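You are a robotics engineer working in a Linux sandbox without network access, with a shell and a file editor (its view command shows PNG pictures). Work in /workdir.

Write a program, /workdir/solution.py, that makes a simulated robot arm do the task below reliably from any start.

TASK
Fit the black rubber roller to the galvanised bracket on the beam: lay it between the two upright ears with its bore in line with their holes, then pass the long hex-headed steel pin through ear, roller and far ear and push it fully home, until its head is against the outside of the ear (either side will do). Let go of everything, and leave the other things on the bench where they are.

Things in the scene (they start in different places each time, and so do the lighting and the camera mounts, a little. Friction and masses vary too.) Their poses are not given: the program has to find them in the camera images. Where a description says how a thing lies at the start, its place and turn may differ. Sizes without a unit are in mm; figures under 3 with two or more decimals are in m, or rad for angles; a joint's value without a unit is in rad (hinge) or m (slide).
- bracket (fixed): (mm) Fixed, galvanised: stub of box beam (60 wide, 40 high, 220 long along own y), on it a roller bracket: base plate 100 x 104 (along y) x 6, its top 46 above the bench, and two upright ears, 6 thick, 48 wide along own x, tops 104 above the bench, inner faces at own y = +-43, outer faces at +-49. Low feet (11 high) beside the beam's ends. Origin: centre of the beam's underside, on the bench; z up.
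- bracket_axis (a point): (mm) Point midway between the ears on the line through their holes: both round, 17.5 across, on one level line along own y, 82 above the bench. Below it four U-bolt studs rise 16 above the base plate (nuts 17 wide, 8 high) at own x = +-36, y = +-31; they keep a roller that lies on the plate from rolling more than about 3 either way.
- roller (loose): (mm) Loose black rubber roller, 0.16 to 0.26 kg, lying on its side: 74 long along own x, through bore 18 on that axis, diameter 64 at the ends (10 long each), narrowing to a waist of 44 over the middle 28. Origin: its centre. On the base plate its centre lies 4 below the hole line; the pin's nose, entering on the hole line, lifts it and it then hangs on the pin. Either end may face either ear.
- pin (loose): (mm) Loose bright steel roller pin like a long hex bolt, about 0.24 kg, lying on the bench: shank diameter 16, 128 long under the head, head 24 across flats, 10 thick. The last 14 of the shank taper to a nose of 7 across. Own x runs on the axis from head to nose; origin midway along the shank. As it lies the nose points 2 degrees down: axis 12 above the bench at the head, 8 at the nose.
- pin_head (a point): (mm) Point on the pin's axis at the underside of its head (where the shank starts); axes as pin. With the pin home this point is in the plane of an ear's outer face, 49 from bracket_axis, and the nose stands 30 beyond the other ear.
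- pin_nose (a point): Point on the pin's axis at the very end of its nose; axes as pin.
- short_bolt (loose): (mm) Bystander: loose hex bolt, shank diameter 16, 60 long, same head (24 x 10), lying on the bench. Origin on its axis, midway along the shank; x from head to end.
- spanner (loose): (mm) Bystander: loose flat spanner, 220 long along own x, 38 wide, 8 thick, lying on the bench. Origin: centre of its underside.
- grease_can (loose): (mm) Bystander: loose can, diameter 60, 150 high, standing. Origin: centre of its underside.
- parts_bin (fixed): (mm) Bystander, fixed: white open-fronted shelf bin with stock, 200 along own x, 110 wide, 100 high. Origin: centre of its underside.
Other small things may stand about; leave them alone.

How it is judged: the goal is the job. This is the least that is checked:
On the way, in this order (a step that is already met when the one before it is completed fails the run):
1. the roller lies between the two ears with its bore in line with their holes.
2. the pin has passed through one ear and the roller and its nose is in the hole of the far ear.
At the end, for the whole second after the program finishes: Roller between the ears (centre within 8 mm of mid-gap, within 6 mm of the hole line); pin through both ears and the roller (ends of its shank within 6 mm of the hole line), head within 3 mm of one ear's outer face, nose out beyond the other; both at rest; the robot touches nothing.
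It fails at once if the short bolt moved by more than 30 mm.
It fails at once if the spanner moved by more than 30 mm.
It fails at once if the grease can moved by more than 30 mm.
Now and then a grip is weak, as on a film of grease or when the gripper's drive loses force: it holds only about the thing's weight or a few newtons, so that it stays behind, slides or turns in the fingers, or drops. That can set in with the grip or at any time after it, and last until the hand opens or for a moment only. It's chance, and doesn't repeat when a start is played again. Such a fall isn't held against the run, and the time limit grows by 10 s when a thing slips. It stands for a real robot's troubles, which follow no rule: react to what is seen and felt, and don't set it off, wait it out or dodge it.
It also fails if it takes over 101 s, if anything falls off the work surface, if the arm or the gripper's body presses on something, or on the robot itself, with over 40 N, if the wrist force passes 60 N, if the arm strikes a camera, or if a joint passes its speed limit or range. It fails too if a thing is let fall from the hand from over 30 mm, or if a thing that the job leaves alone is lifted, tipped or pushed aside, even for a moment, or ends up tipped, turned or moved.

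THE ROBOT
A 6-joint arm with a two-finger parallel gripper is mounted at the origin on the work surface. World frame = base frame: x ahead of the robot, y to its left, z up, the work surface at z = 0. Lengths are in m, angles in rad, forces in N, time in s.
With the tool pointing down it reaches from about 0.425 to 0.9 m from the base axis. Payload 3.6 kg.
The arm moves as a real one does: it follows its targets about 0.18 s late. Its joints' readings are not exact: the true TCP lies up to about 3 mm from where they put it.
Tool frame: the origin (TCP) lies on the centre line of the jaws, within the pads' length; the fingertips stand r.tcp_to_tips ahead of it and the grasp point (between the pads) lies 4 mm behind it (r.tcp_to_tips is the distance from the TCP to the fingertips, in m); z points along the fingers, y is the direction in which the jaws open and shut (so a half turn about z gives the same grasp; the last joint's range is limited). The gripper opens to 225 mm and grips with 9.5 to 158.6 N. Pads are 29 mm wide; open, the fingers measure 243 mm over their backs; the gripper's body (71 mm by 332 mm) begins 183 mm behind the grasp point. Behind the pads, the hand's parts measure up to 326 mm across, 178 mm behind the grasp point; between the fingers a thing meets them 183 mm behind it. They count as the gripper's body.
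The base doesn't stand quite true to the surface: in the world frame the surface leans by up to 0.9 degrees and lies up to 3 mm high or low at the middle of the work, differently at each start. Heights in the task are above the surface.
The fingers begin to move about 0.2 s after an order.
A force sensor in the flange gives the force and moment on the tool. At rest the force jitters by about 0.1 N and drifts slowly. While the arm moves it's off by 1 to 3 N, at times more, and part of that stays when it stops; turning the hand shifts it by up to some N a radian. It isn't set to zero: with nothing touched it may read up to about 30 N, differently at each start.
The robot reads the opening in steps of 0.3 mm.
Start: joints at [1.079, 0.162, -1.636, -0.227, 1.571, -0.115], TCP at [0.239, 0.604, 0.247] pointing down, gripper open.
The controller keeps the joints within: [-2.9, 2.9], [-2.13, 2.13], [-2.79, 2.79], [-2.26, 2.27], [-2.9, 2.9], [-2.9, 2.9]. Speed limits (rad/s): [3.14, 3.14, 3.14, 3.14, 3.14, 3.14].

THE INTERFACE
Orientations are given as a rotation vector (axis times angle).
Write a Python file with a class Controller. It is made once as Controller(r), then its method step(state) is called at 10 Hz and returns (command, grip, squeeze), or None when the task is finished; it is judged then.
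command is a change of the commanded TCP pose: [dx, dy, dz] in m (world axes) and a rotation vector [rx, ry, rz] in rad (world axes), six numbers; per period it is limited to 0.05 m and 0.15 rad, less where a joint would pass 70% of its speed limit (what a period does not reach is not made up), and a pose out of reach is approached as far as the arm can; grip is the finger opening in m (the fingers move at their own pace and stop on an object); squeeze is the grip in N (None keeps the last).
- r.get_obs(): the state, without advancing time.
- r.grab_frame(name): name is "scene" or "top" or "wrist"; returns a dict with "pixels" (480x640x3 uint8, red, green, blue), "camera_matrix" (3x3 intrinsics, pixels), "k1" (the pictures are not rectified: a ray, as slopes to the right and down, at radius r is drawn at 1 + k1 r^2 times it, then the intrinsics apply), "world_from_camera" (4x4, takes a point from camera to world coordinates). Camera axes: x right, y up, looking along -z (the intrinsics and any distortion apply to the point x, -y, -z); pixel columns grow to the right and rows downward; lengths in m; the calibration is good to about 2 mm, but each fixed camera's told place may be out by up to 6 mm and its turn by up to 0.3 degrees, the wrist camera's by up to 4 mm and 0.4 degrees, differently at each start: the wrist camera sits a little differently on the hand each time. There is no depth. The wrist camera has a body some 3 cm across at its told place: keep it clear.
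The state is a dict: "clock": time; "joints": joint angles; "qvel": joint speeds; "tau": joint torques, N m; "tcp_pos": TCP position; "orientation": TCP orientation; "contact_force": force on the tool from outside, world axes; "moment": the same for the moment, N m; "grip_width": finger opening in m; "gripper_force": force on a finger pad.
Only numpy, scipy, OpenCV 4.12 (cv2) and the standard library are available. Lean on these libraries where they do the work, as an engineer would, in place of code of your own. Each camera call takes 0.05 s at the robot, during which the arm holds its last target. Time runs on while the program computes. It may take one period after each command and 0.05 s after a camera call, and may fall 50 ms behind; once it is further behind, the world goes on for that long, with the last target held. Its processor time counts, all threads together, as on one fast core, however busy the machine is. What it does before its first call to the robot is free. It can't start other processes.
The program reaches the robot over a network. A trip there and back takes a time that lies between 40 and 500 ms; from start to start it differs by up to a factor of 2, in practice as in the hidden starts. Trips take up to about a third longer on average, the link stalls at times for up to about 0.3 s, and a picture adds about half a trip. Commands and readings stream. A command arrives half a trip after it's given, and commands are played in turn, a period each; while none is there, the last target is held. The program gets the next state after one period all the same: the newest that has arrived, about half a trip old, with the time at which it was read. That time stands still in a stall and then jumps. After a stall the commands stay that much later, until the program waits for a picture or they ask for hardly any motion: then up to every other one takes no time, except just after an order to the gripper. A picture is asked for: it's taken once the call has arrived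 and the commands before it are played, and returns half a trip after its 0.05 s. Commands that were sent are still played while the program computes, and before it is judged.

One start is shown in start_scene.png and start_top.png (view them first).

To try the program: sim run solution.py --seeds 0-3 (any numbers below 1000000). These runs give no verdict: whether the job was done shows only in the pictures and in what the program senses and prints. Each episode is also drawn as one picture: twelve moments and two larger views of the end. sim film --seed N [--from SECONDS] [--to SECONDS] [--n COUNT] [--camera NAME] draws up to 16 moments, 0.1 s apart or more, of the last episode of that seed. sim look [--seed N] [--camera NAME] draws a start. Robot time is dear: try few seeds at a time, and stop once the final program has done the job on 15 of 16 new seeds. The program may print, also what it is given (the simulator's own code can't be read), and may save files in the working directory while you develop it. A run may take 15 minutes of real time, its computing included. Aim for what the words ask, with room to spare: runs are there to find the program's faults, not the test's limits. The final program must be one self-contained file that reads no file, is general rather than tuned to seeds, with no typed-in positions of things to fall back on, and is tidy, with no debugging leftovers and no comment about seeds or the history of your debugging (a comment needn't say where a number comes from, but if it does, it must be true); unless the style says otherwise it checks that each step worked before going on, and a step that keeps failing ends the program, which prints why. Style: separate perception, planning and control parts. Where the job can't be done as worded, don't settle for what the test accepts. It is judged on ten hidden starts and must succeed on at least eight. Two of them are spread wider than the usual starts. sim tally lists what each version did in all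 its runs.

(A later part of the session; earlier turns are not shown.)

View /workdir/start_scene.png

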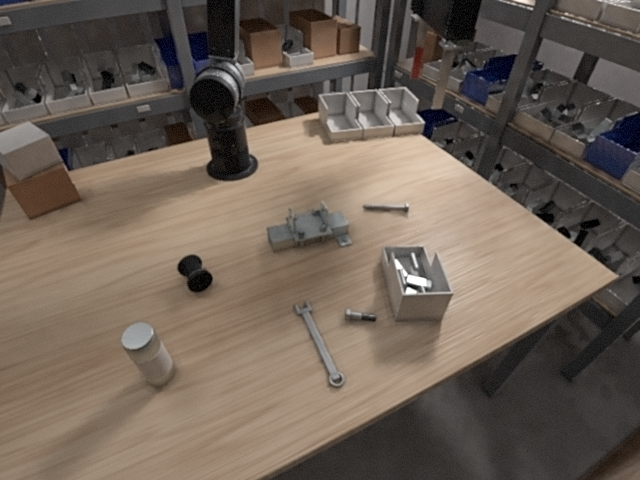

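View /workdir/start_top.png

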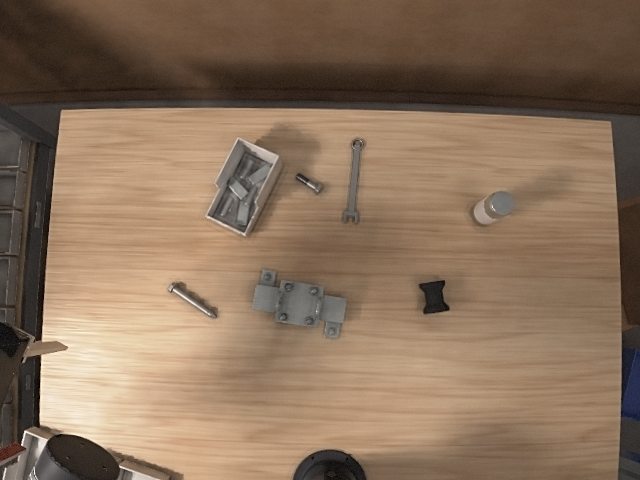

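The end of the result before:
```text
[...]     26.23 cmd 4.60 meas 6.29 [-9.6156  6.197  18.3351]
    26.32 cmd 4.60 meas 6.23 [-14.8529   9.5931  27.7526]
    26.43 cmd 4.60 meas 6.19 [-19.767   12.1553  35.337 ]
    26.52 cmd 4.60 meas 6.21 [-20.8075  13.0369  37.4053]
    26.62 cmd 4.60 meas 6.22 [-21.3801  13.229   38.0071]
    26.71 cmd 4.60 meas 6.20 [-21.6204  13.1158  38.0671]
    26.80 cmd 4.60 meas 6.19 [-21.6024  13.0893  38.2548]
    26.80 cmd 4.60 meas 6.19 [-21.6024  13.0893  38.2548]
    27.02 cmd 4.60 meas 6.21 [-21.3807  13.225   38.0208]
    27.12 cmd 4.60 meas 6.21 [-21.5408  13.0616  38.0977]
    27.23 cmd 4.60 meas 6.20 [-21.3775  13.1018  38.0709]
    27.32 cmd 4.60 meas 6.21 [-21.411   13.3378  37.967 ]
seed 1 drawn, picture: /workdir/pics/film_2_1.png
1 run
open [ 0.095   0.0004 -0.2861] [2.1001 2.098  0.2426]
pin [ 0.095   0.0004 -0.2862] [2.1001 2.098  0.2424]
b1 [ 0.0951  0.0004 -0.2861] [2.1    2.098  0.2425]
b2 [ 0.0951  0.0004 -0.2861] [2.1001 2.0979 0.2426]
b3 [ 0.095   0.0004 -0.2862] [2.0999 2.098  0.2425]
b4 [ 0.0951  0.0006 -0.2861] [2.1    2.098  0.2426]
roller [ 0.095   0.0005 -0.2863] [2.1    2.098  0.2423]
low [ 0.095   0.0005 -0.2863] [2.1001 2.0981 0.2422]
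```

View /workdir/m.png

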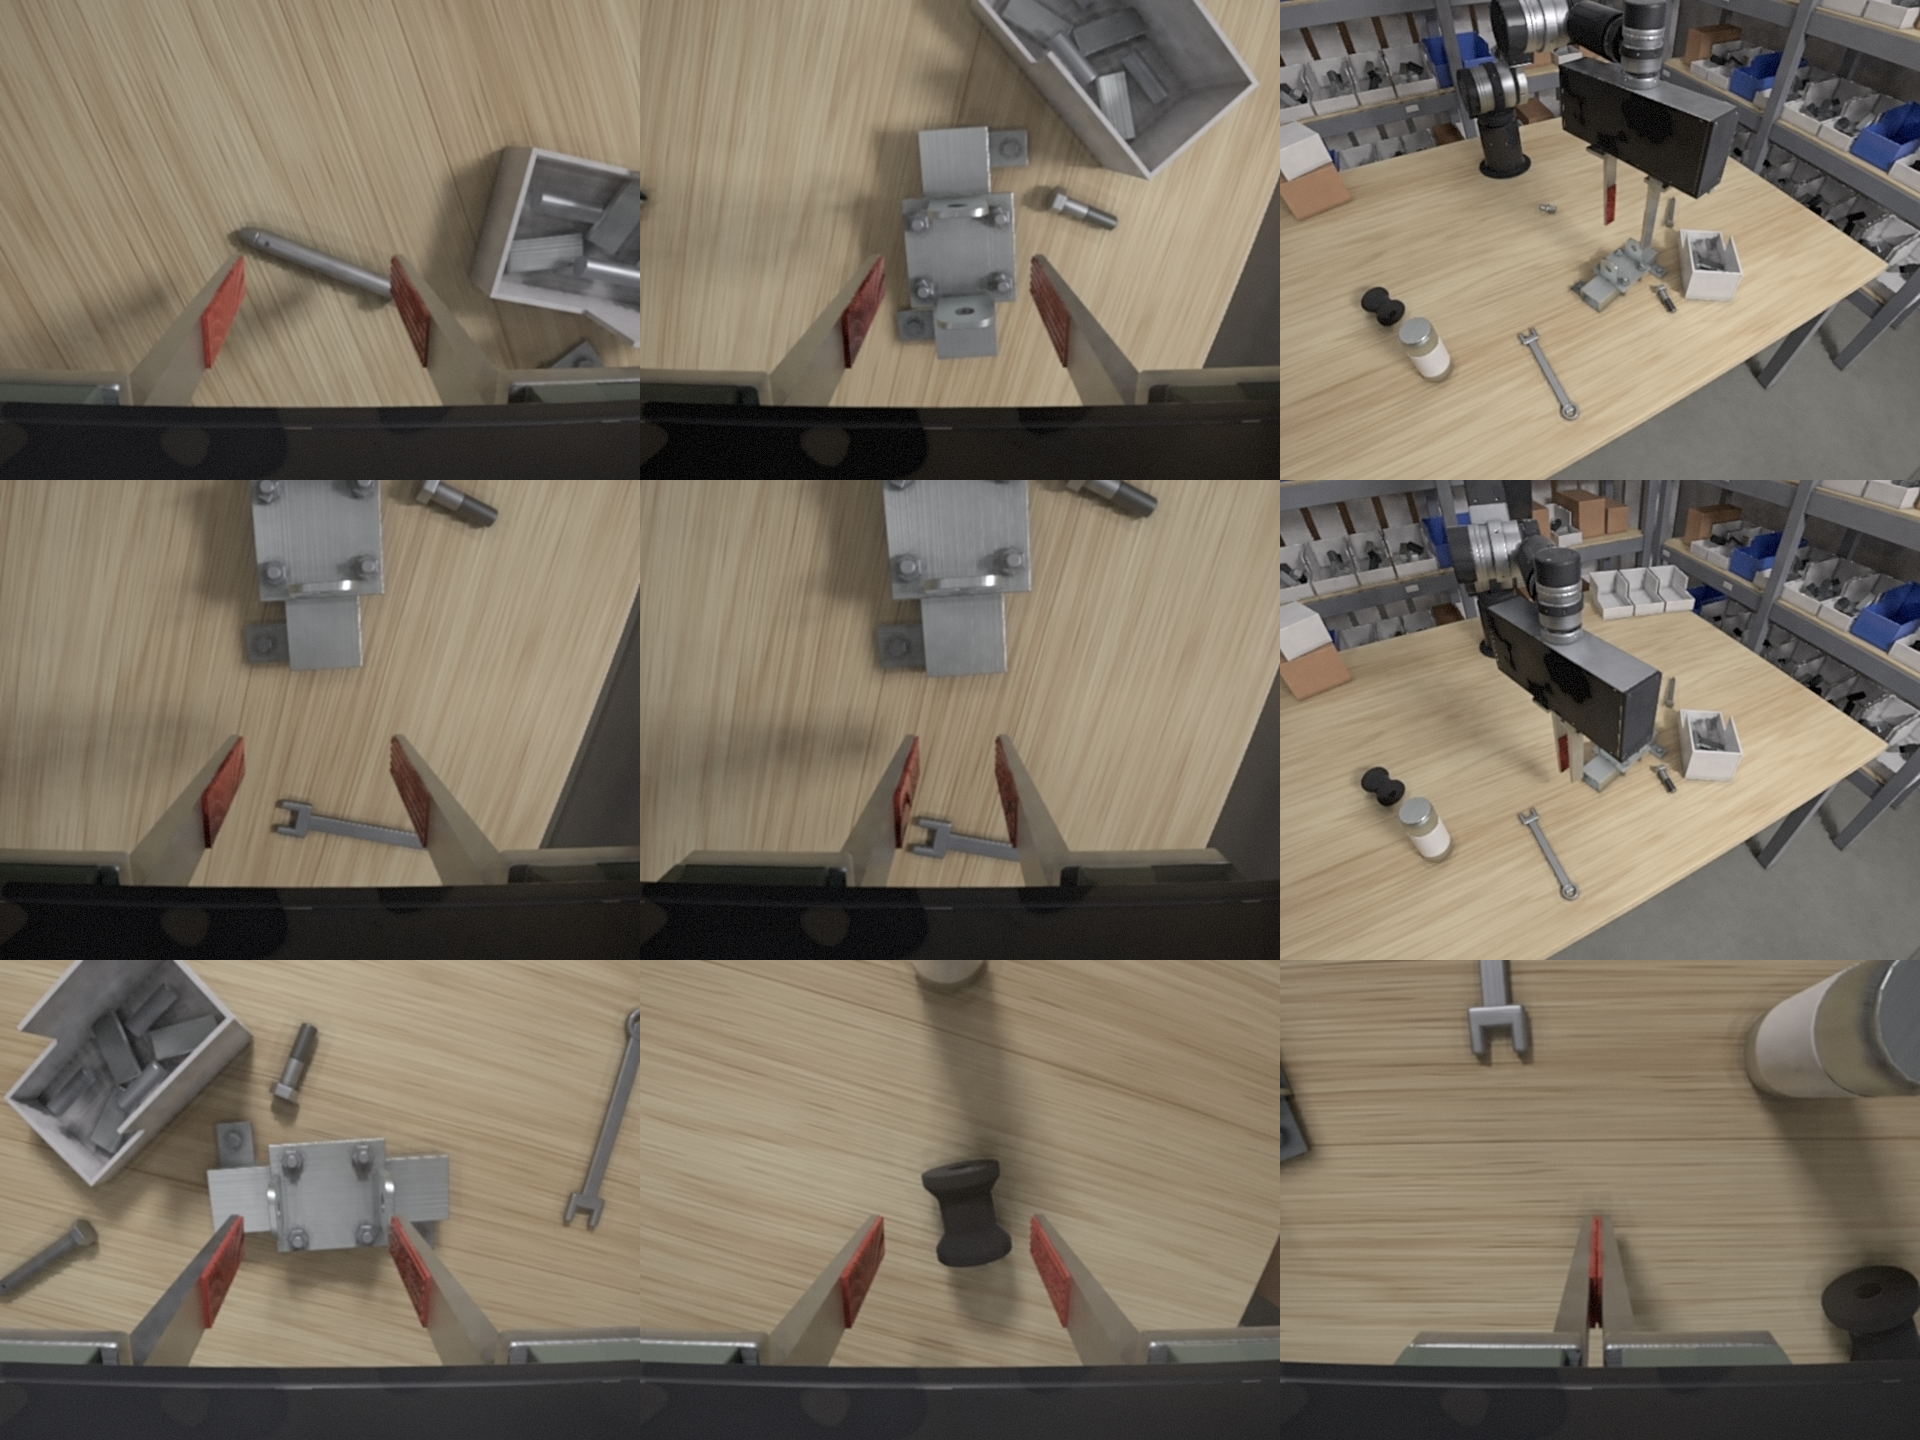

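```bash
cd /workdir; python3 -c "
import pickle,numpy as np,cv2
L=pickle.load(open('data/p2.pkl','rb'))
W={t:f['pixels'] for t,c,f,o in L if c=='wrist'}
def z(im,x,y,w=210,h=260,k=3): return cv2.resize(im[y:y+h,x:x+w],None,fx=k,fy=k,interpolation=cv2.INTER_CUBIC)
def ch(im):
  f=im.astype(np.float32); c=(f[...,0]-f[...,2])/(f.sum(2)+20); return cv2.cvtColor(np.clip(c*1000+50,0,255).astype(np.uint8),cv2.COLOR_GRAY2RGB)
r=[np.hstack([z(g(W['b1']),210,115),z(g(W['pin']),210,150),z(g(W['roller']),210,150)]) for g in (lambda x:x,ch)]
cv2.imwrite('m.png',np.vstack(r)[...,::-1])
S=[f['pixels'] for t,c,f,o in L if c=='scene']
cv2.imwrite('m2.png',np.vstack([np.hstack([z(W['low'],250,230,130,150,6),z(W['b2'],180,240,130,150,6)]),np.hstack([z(S[0],290,150,130,150,6),z(W['b3'],230,50,130,150,6)])])[...,::-1])
"
```

View /workdir/m.png

View /workdir/m2.png

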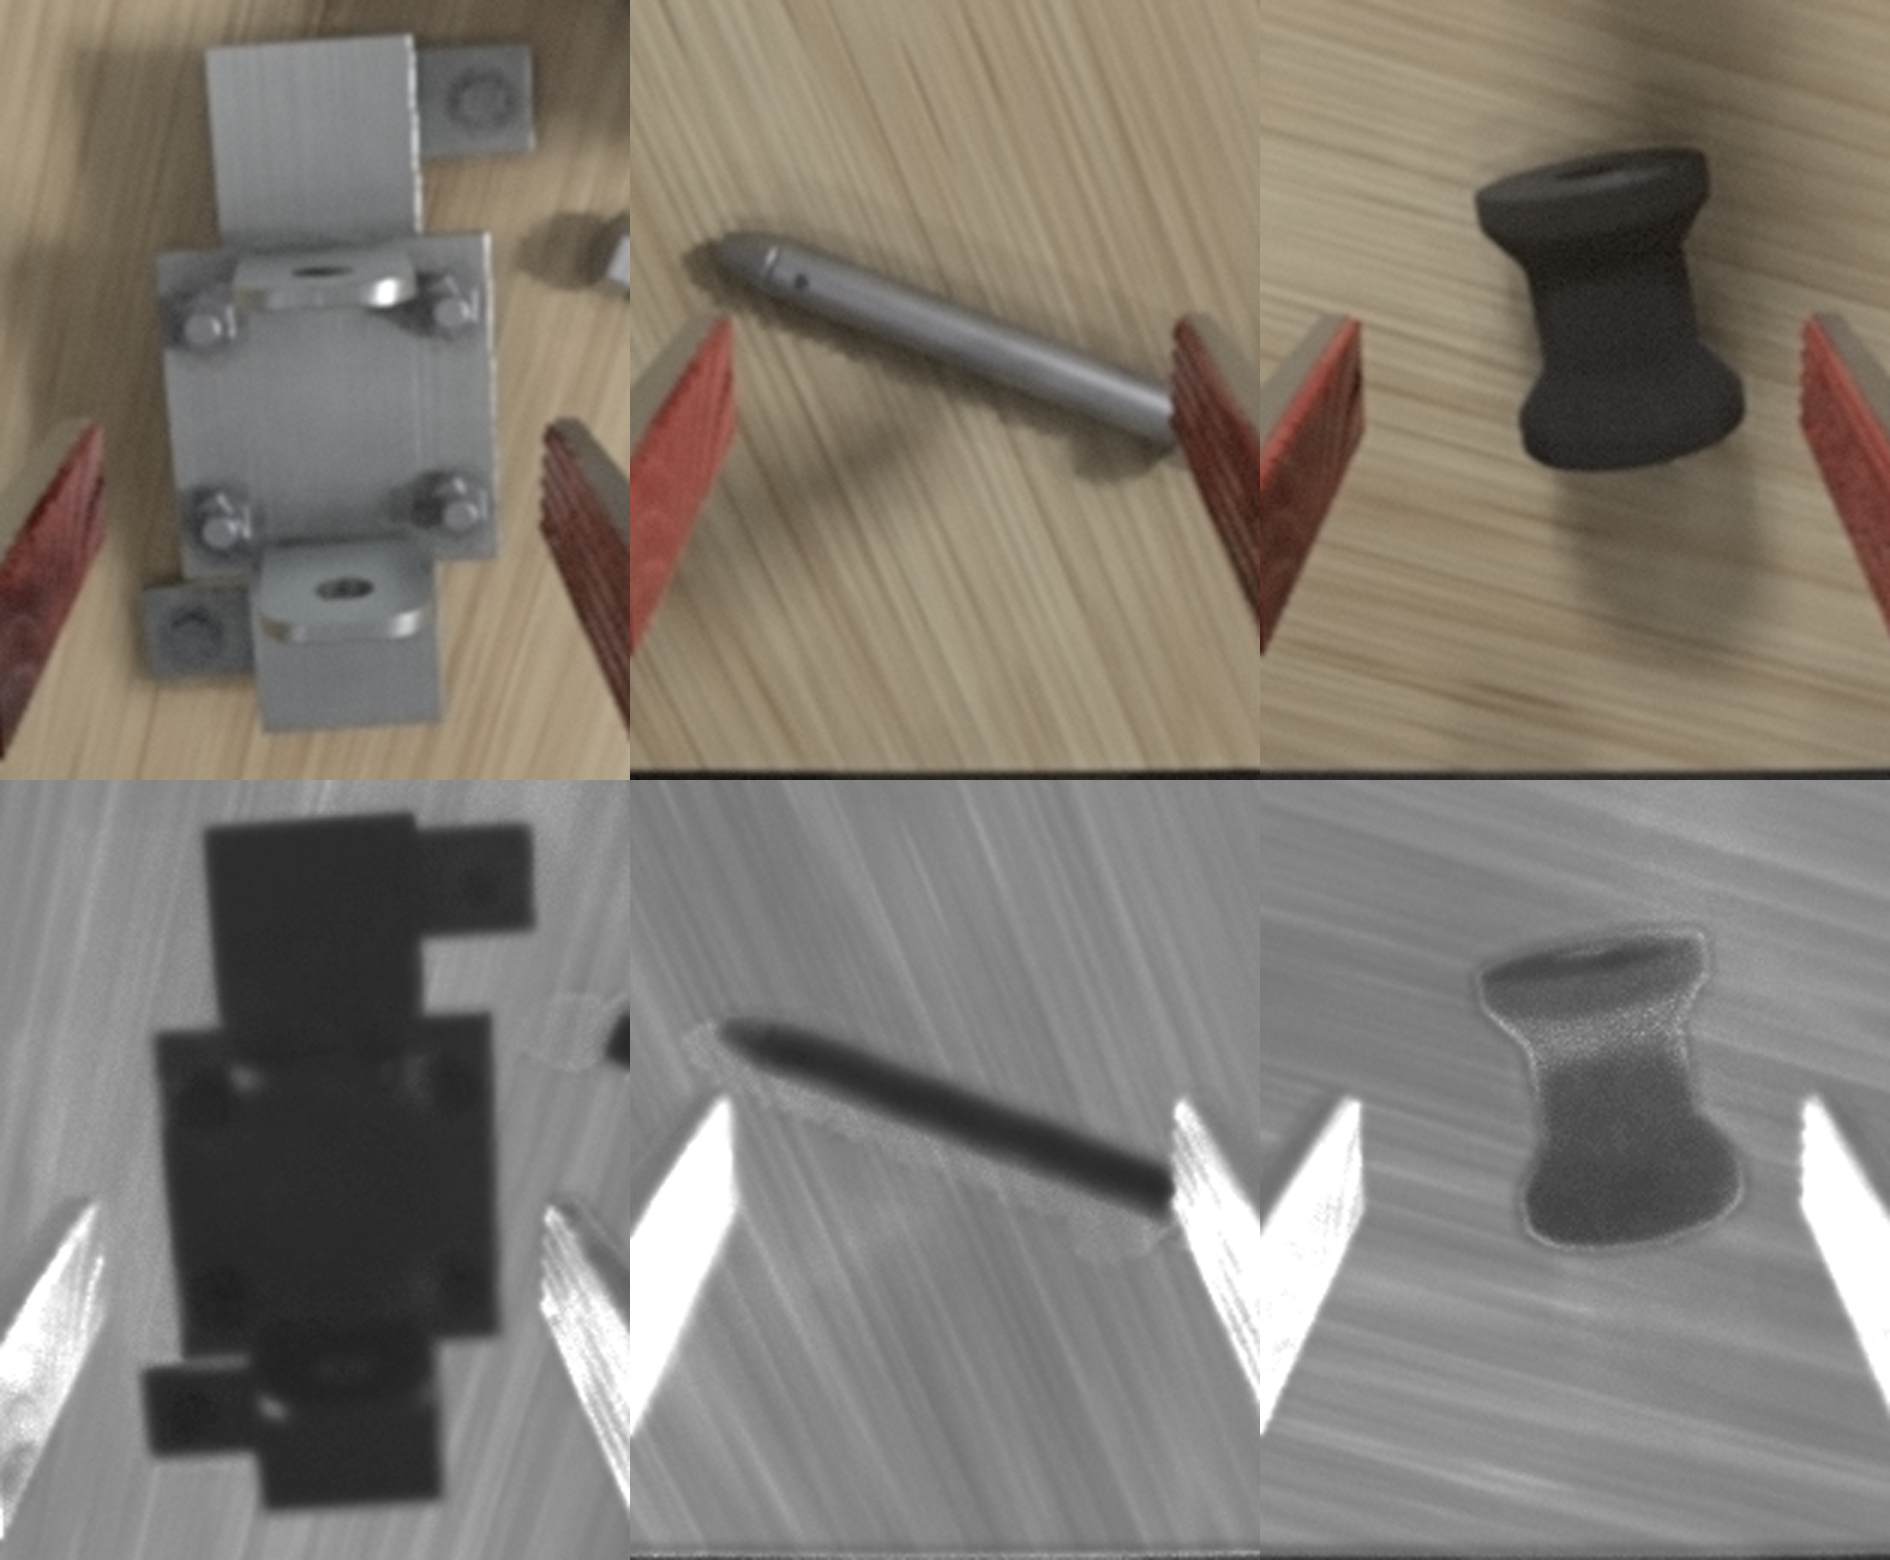

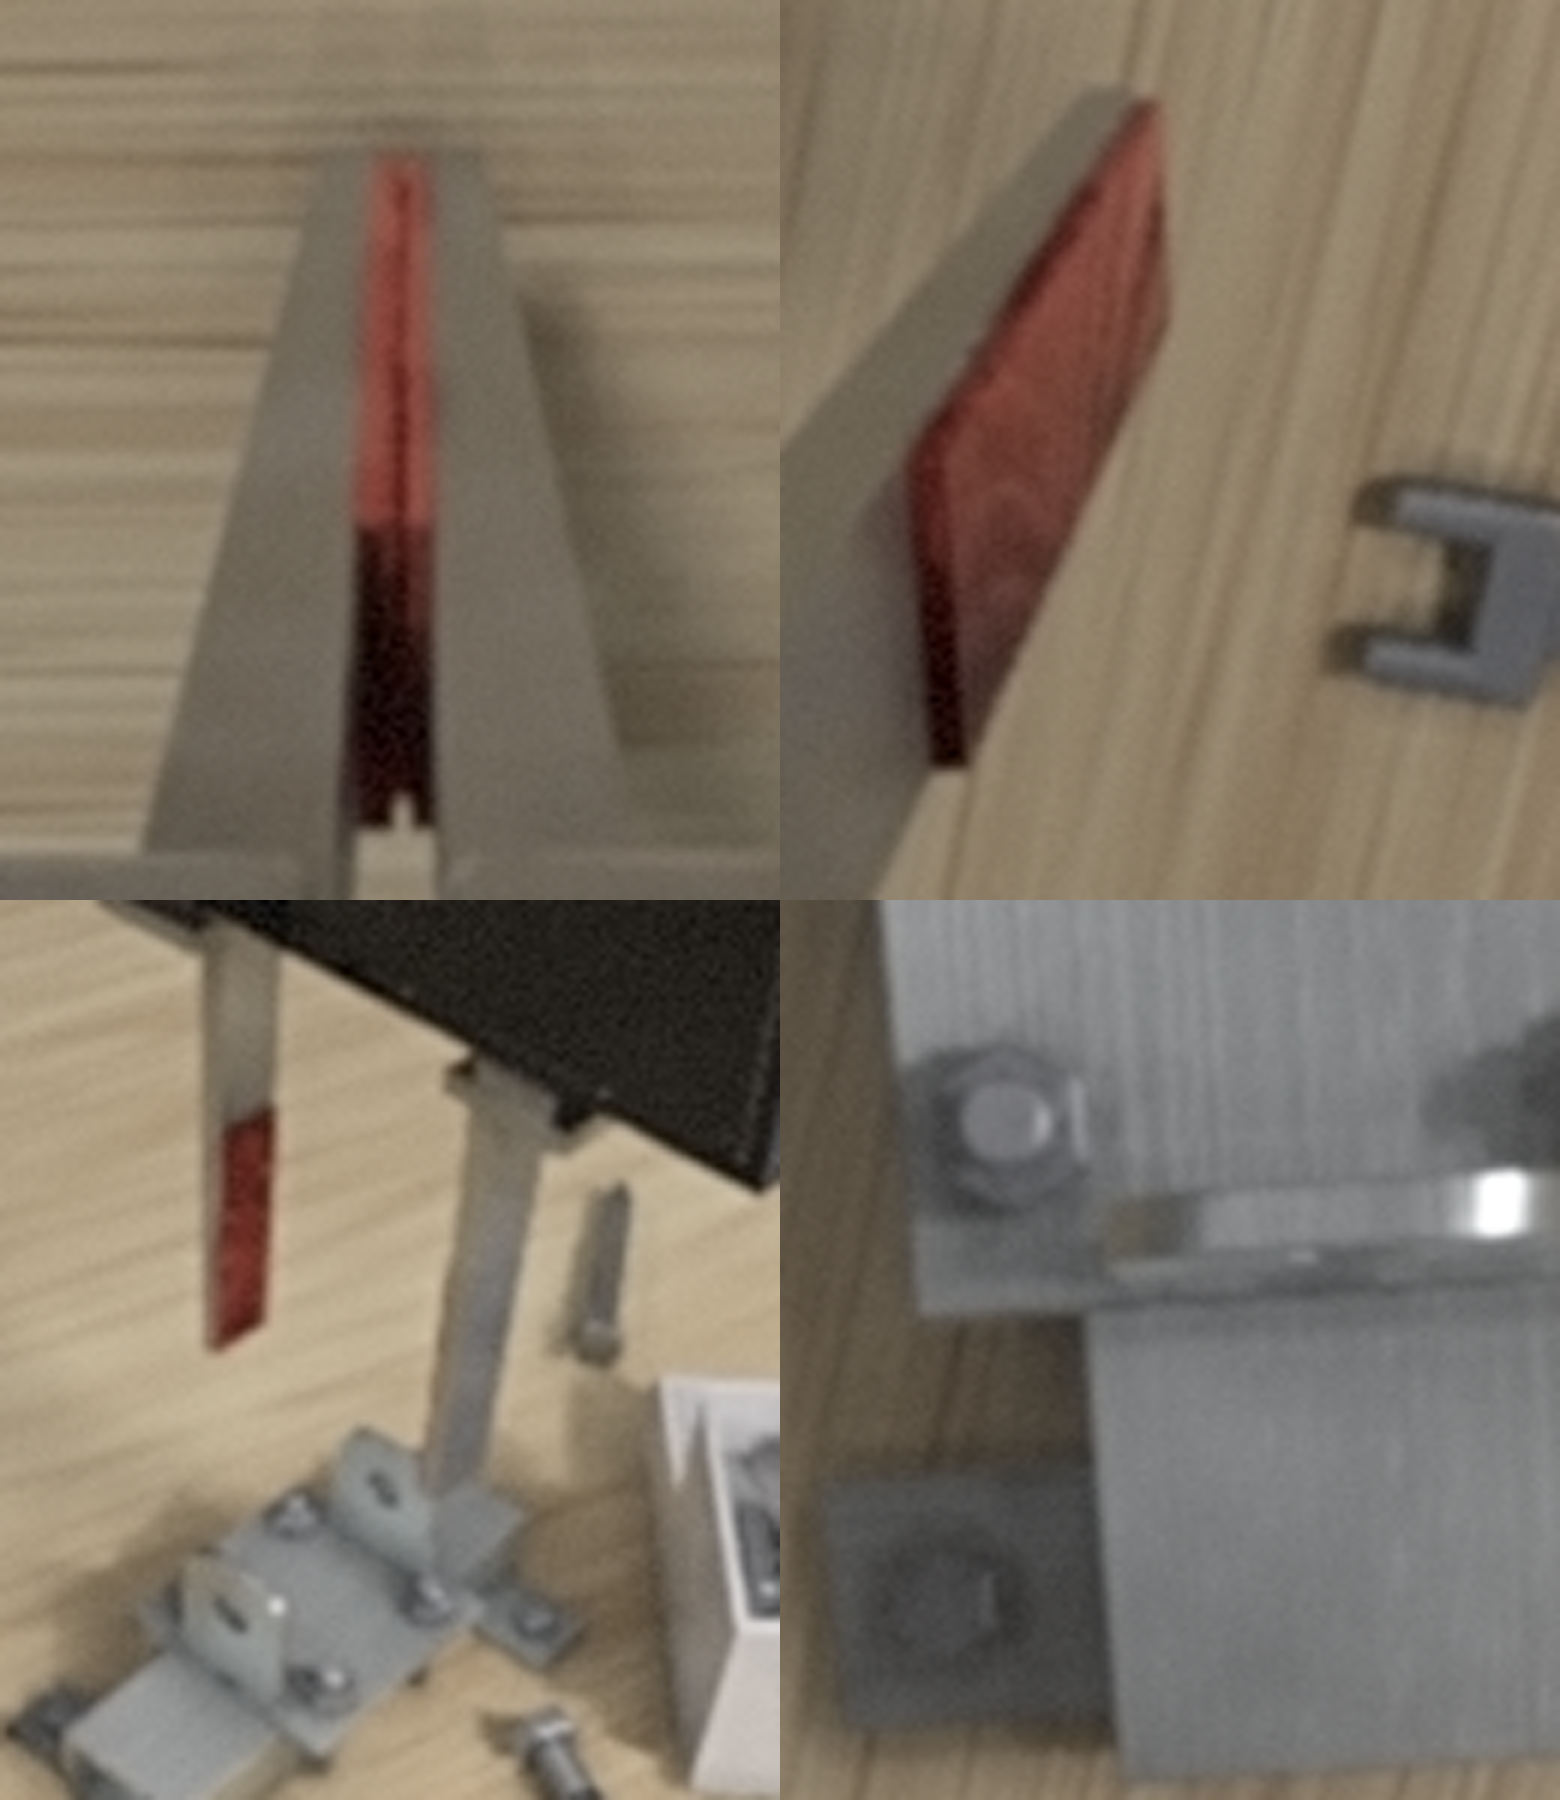

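```bash
cd /workdir; mkdir -p src; cat > src/a_head.py <<'E'
"""Fit the rubber roller between the bracket's ears and push the pin home through all three.

Parts, in order: geometry and part models; perception (pictures to poses); planning (poses to
hand poses); control (the arm's motions and the sequence of the job).
Lengths are in metres, angles in radians, forces in newtons.
"""
from dataclasses import dataclass
from itertools import product

import cv2
import numpy as np
from scipy.optimize import least_squares
from scipy.spatial.transform import Rotation

cv2.setNumThreads(1)

# ======================================================================================
# Geometry and part models
# ======================================================================================

MM = 1e-3
UP = np.array([0.0, 0.0, 1.0])

HOLE_HEIGHT = 82 * MM
EAR_INNER = 43 * MM
EAR_OUTER = 49 * MM
BEAM_TOP = 40 * MM
BEAM_HALF_LENGTH = 110 * MM
PLATE_TOP = 46 * MM
ROLLER_RADIUS = 32 * MM
ROLLER_HALF_LENGTH = 37 * MM
ROLLER_WAIST = 44 * MM
SHANK_LENGTH = 128 * MM
SHANK_DIAMETER = 16 * MM
TAPER_LENGTH = 14 * MM
HEAD_THICKNESS = 10 * MM
PIN_LYING_HEIGHT = 10 * MM
PIN_LYING_PITCH = np.radians(1.9)
PAD_HALF_WIDTH = 14.5 * MM


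def pose(position=(0, 0, 0), rotvec=(0, 0, 0)):
    T = np.eye(4)
    T[:3, :3] = cv2.Rodrigues(np.asarray(rotvec, float))[0]
    T[:3, 3] = position
    return T


def shift(x=0.0, y=0.0, z=0.0):
    return pose((x, y, z))


def turn(x=0.0, y=0.0, z=0.0):
    return pose(rotvec=(x, y, z))


def moved(T, offset):
    """T displaced along the world axes."""
    return pose(offset) @ T


def transform(T, points):
    return np.asarray(points, float) @ T[:3, :3].T + T[:3, 3]


def inverse(T):
    return np.linalg.inv(T)


def rotvec_of(matrix):
    return Rotation.from_matrix(matrix[:3, :3]).as_rotvec()


def heading_of(T):
    """Direction of a frame's x axis, seen from above."""
    return np.arctan2(T[1, 0], T[0, 0])


def wrap(angle):
    return (angle + np.pi) % (2 * np.pi) - np.pi


def box(xs, ys, zs):
    """Corners of a box, from its limits in mm."""
    return np.array(list(product(xs, ys, zs)), float) * MM


def frustum(x0, r0, x1, r1, sides=32):
    """Rim points of a cone about the x axis, from sizes in mm."""
    a = np.arange(sides) * 2 * np.pi / sides
    return np.vstack([np.c_[np.full(sides, x), r * np.cos(a), r * np.sin(a)]
                      for x, r in ((x0, r0), (x1, r1))]) * MM


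# A model is a list of convex pieces, each given by its corner points.
BRACKET = [box((-30, 30), (-110, 110), (0, 40)), box((-50, 50), (-52, 52), (40, 46)),
           box((-24, 24), (43, 49), (46, 104)), box((-24, 24), (-49, -43), (46, 104)),
           box((30, 70), (72, 108), (0, 5)), box((-70, -30), (-108, -72), (0, 5))]
ROLLER = [frustum(-37, 32, -27, 32), frustum(-27, 32, -14, 22), frustum(-14, 22, 14, 22),
          frustum(14, 22, 27, 32), frustum(27, 32, 37, 32)]
PIN = [frustum(-74, 13.5, -64, 13.5, 12), frustum(-64, 8, 50, 8, 16), frustum(50, 8, 64, 3.5, 16)]

PAD = dict(x=(-14.5, 14.5), z=(8, -77), thick=3.0, gap=0.0)


def pad_model(opening):
    """The two red pads in the tool frame."""
    half = opening / MM / 2 + PAD['gap']
    return [box(PAD['x'], (s * half, s * (half + PAD['thick'])), PAD['z']) for s in (-1, 1)]


def hand_model(opening):
    """What the hand hides from the wrist camera, with a little to spare, in the tool frame."""
    half = opening / MM / 2
    fingers = [np.vstack([box((-17, 17), (s * (half - 1.5), s * (half + 11)), (9, 9)),
                          box((-19, 19), (s * (half - 1.5), s * (half + 20)), (-185, -185))])
               for s in (-1, 1)]
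    return fingers + [box((0, 40), (-100, 100), (-185, -186))]


E
cat > src/b_perc.py <<'E'
# ======================================================================================
# Perception
# ======================================================================================

class View:
    """One picture with its camera. The bench is wood-coloured; the things on it are grey or black."""

    def __init__(self, frame, mount_error=np.eye(4)):
        self.rgb = cv2.GaussianBlur(frame["pixels"].astype(np.float32), (0, 0), 0.6)
        self.K = np.asarray(frame["camera_matrix"], float)
        self.k1 = float(frame["k1"])
        self.world_from_camera = np.asarray(frame["world_from_camera"], float) @ mount_error
        self.camera_from_world = inverse(self.world_from_camera)
        self.hidden = np.zeros(self.rgb.shape[:2], np.uint8)
        self.wood = None

    def project(self, points):
        p = transform(self.camera_from_world, points)
        slopes = p[..., :2] * (1, -1) / np.maximum(-p[..., 2:], 0.01)
        r2 = np.minimum((slopes ** 2).sum(-1, keepdims=True), 1.5)
        return slopes * (1 + self.k1 * r2) * np.diag(self.K)[:2] + self.K[:2, 2]

    def hide(self, model, T):
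        """Mark the pixels covered by a model as telling nothing about other things."""
        for piece in model:
            hull = cv2.convexHull(self.project(transform(T, piece)).round().astype(np.int32))
            cv2.fillConvexPoly(self.hidden, hull, 1)

    @staticmethod
    def sample(image, uv, outside=0):
        uv = uv.astype(np.float32)
        return cv2.remap(image, uv[..., 0], uv[..., 1], cv2.INTER_LINEAR,
                         borderMode=cv2.BORDER_CONSTANT, borderValue=outside)


def chroma(rgb):
    """Warmth of a colour, whatever its brightness: about 0 for grey, 0.1 for the wood."""
    return (rgb[..., 0] - rgb[..., 2]) / (rgb.sum(-1) + 30)


def outline(model, T, view, spacing):
    """Points on a model's silhouette: in the model's frame, in the picture, and outward normals."""
    hulls, rims = [], []
    for piece in model:
        uv = view.project(transform(T, piece))
        order = cv2.convexHull(uv.astype(np.float32), returnPoints=False)[:, 0]
        edges = np.roll(uv[order], -1, 0) - uv[order]
        lengths = np.linalg.norm(edges, axis=1) + 1e-9
        normals = np.c_[edges[:, 1], -edges[:, 0]] / lengths[:, None]
        hulls.append((normals, (normals * uv[order]).sum(1)))
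        ends = np.cumsum(lengths)
        along = np.arange(spacing / 2, ends[-1], spacing)
        i = np.searchsorted(ends, along)
        t = ((ends[i] - along) / lengths[i])[:, None]
        rims.append((t * piece[order][i] + (1 - t) * np.roll(piece[order], -1, 0)[i], normals[i]))
    points, normals = (np.vstack(a) for a in zip(*rims))
    uv = view.project(transform(T, points))
    keep = np.ones(len(uv), bool)
    for sides, limits in hulls:
        keep &= ((uv + 1.5 * normals) @ sides.T - limits).max(1) > 0.5
    return points[keep], uv[keep], normals[keep]


def bench_contrast(colours, inside):
    """For the edge of a thing against the bench: a signal that rises across it, and where it may lie."""
    grey = np.clip(np.median(chroma(inside)), -0.03, 0.04)
    signal = colours[..., 0] - colours[..., 2] - grey * colours.sum(-1)
    warmth = signal / (colours.sum(-1) + 30)
    is_bench = (warmth > 0.045) & (colours[..., 0] < 1.55 * colours[..., 1])
    return signal, is_bench


def pad_contrast(colours, inside):
    """The same for the edge of a red pad against anything else."""
    signal = 1.25 * colours[..., 1] - colours[..., 0]
    return signal + 100 * 0, signal > -3


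def find_edges(view, uv, normals, reach, contrast):
    """Look along each normal for the thing's edge: (offset in pixels, found, could be seen)."""
    step, side = 0.5, 5
    offsets = np.arange(-reach / step - side, reach / step + side + 1) * step
    lines = uv[:, None] + offsets[:, None] * normals[:, None]
    colours = view.sample(view.rgb, lines)
    hidden = view.sample(view.hidden, lines, outside=1) > 0
    middle = len(offsets) // 2
    seen = ~hidden[:, middle - side:middle + side + 1].any(1)
    if not seen.any():
        return np.zeros(len(uv)), seen, seen
    signal, is_outside = contrast(colours, colours[seen, middle - side])
    windows = np.lib.stride_tricks.sliding_window_view(signal, 2 * side + 1, axis=1)
    low, high = windows[..., :2].mean(-1), windows[..., -2:].mean(-1)
    valid = (is_outside[:, 2 * side:] & ~is_outside[:, :-2 * side] & (high - low > 7)
             & ~hidden[:, 2 * side:] & ~hidden[:, :-2 * side])
    slope = windows[..., side + 1:side + 4].sum(-1) - windows[..., side - 3:side].sum(-1)
    nearness = 1 / (1 + (offsets[side:-side] / (reach + 1)) ** 2)
    best = np.argmax(np.where(valid, slope * nearness, -np.inf), axis=1)
    at = np.arange(len(uv)), best
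    share = (windows[at] - low[at][:, None]) / np.maximum(high - low, 1)[at][:, None]
    edge = offsets[side:-side][best] + step * (side + 0.5 - np.clip(share, 0, 1).sum(1))
    return edge, valid[at] & seen, seen


@dataclass
class Fit:
    pose: np.ndarray
    support: float  # share of the visible outline that lies on an edge in the pictures
    visible: float  # share of the outline that nothing hides


def fit_outline(model, guess, views, spread, reaches=(8, 4, 2, 2), contrast=bench_contrast, spacing=3):
    """Move a model until its silhouette lies on the edges in the views.

    spread: how far the pose is expected to be from the guess, along and about the model's own
    axes; a zero holds that freedom fixed.
    """
    spread = np.asarray(spread, float)
    free = np.flatnonzero(spread)

    def placed(x):
        change = np.zeros(6)
        change[free] = x * spread[free]
        return guess @ pose(change[:3], change[3:])

    def misfit(x, matches):
        T = placed(x)
        gaps = np.concatenate([((v.project(transform(T, p)) - e) * n).sum(1) for v, p, e, n in matches])
        return gaps

    x = np.zeros(len(free))
    for reach in reaches:
        matches, n_seen, n_all = [], 0, 0
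        for view in views:
            points, uv, normals = outline(model, placed(x), view, spacing)
            if len(uv):
                edge, found, seen = find_edges(view, uv, normals, reach, contrast)
                matches.append((view, points[found], (uv + edge[:, None] * normals)[found], normals[found]))
                n_seen, n_all = n_seen + seen.sum(), n_all + len(uv)
        if sum(len(m[1]) for m in matches) < 12:
            return Fit(guess, 0.0, n_seen / max(n_all, 1))
        scale = reach / 4
        x = least_squares(lambda x: np.r_[np.arcsinh(misfit(x, matches) / scale * 2) / 2, x], x,
                          method="lm", diff_step=None, xtol=1e-3, ftol=1e-3).x
    return Fit(placed(x), np.sum(np.abs(misfit(x, matches)) < 1.2) / n_seen, n_seen / n_all)


E
cat > dev.py <<'E'
import numpy as np, cv2, pickle
np.set_printoptions(precision=4,suppress=True,linewidth=200)
exec(open('src/a_head.py').read()+open('src/b_perc.py').read())
def draw(view,model,T,k=3,pad=25,contrast=bench_contrast,size=None):
    p,uv,n=outline(model,T,view,2); e,f,s=find_edges(view,uv,n,2,contrast)
    lo=np.clip(uv.min(0)-pad,0,None).astype(int); hi=np.minimum(uv.max(0)+pad,[640,480]).astype(int)
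    im=cv2.resize(view.rgb[lo[1]:hi[1],lo[0]:hi[0],::-1].astype(np.uint8),None,fx=k,fy=k,interpolation=cv2.INTER_CUBIC)
    for a,b,ee,ff,ss in zip(uv,n,e,f,s):
        q=((a-lo+.5)*k).astype(int); cv2.circle(im,tuple(q),1,(0,255,0) if ss else (255,0,255),-1)
        if ff: cv2.circle(im,tuple(((a+ee*b-lo+.5)*k).astype(int)),1,(0,0,255),-1)
    return im
def tile(ims,cols,name='m.png'):
    h=max(i.shape[0] for i in ims);w=max(i.shape[1] for i in ims);rows=-(-len(ims)//cols)
    out=np.zeros((rows*h,cols*w,3),np.uint8)
    for j,i in enumerate(ims): out[j//cols*h:j//cols*h+i.shape[0],j%cols*w:j%cols*w+i.shape[1]]=i
    cv2.imwrite(name,out)
def show(T): return np.r_[T[:3,3]*1e3,np.degrees(Rotation.from_matrix(T[:3,:3]).as_euler('xyz'))].round(2)
E
cat > t1.py <<'E'
from dev import *
import time
L=pickle.load(open('data/p2.pkl','rb'))
W={t:(f,o) for t,c,f,o in L if c=='wrist'}
ims=[]
for t in W:
    f,o=W[t]; H=pose(o['tcp_pos'],o['orientation']); v=View(f)
    m=pad_model(o['grip_width'])
    r=fit_outline(m,H,[v],[.003,.003,.003,.004,.004,.004],(12,6,3,2,2),pad_contrast)
    print(t,o['grip_width'],show(inverse(H)@r.pose),r.support)
    if t in('open','b1','roller'): ims.append(draw(v,m,r.pose,4 if t!='open' else 3,contrast=pad_contrast))
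tile(ims,1)
ims=[]
for t in ('b1','b2','b3','b4'):
    f,o=W[t]; H=pose(o['tcp_pos'],o['orientation']); v=View(f); v.hide(hand_model(o['grip_width']),H)
    t0=time.time()
    r=fit_outline(BRACKET,pose((.6396,.0851,0),(0,0,np.radians(18))),[v],[.01,.01,.005,.01,.01,.1],(12,6,3,2,2))
    print(t,show(r.pose),r.support,r.visible,time.time()-t0); ims.append(draw(v,BRACKET,r.pose))
tile(ims,2,'m2.png')
E
python3 t1.py
```

View /workdir/m.png

View /workdir/m2.png

```text
open 0.224924 [-2.13 -0.94 -3.19 -0.04 -0.1  -0.15] 0.47701149425287354
pin 0.099997 [-2.09 -0.91 -4.31 -0.03 -0.04  0.2 ] 0.6133333333333333
b1 0.099997 [-2.37 -1.16 -5.29 -0.01  0.09  0.06] 0.4934210526315789
b2 0.099997 [-2.39 -1.02 -4.79  0.01  0.    0.06] 0.4900662251655629
b3 0.040719 [-7.11  5.8  -1.61  0.43  0.11 -0.42] 0.4413793103448276
b4 0.099997 [-1.63 -1.06 -4.53 -0.02 -0.04  0.24] 0.6
roller 0.099997 [-1.54 -1.05 -4.71 -0.07  0.04  0.22] 0.6158940397350994
low 0.000554 [-2.86 -1.32 -0.47 -0.07  0.02  0.15] 0.8918918918918919
b1 [644.    73.01  -2.28   0.15   0.55  18.6 ] 0.8669527896995708 0.8996138996138996 0.019229412078857422
b2 [641.11  73.57  -2.1    0.8    1.    18.7 ] 0.9179487179487179 0.5891238670694864 0.020542383193969727
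b3 [641.17  73.68  -2.38   0.66   0.94  18.67] 0.9282296650717703 0.5618279569892473 0.020277976989746094
b4 [642.29  75.97  -3.98   0.16   1.13  18.42] 0.8211009174311926 0.8104089219330854 0.01882481575012207
```

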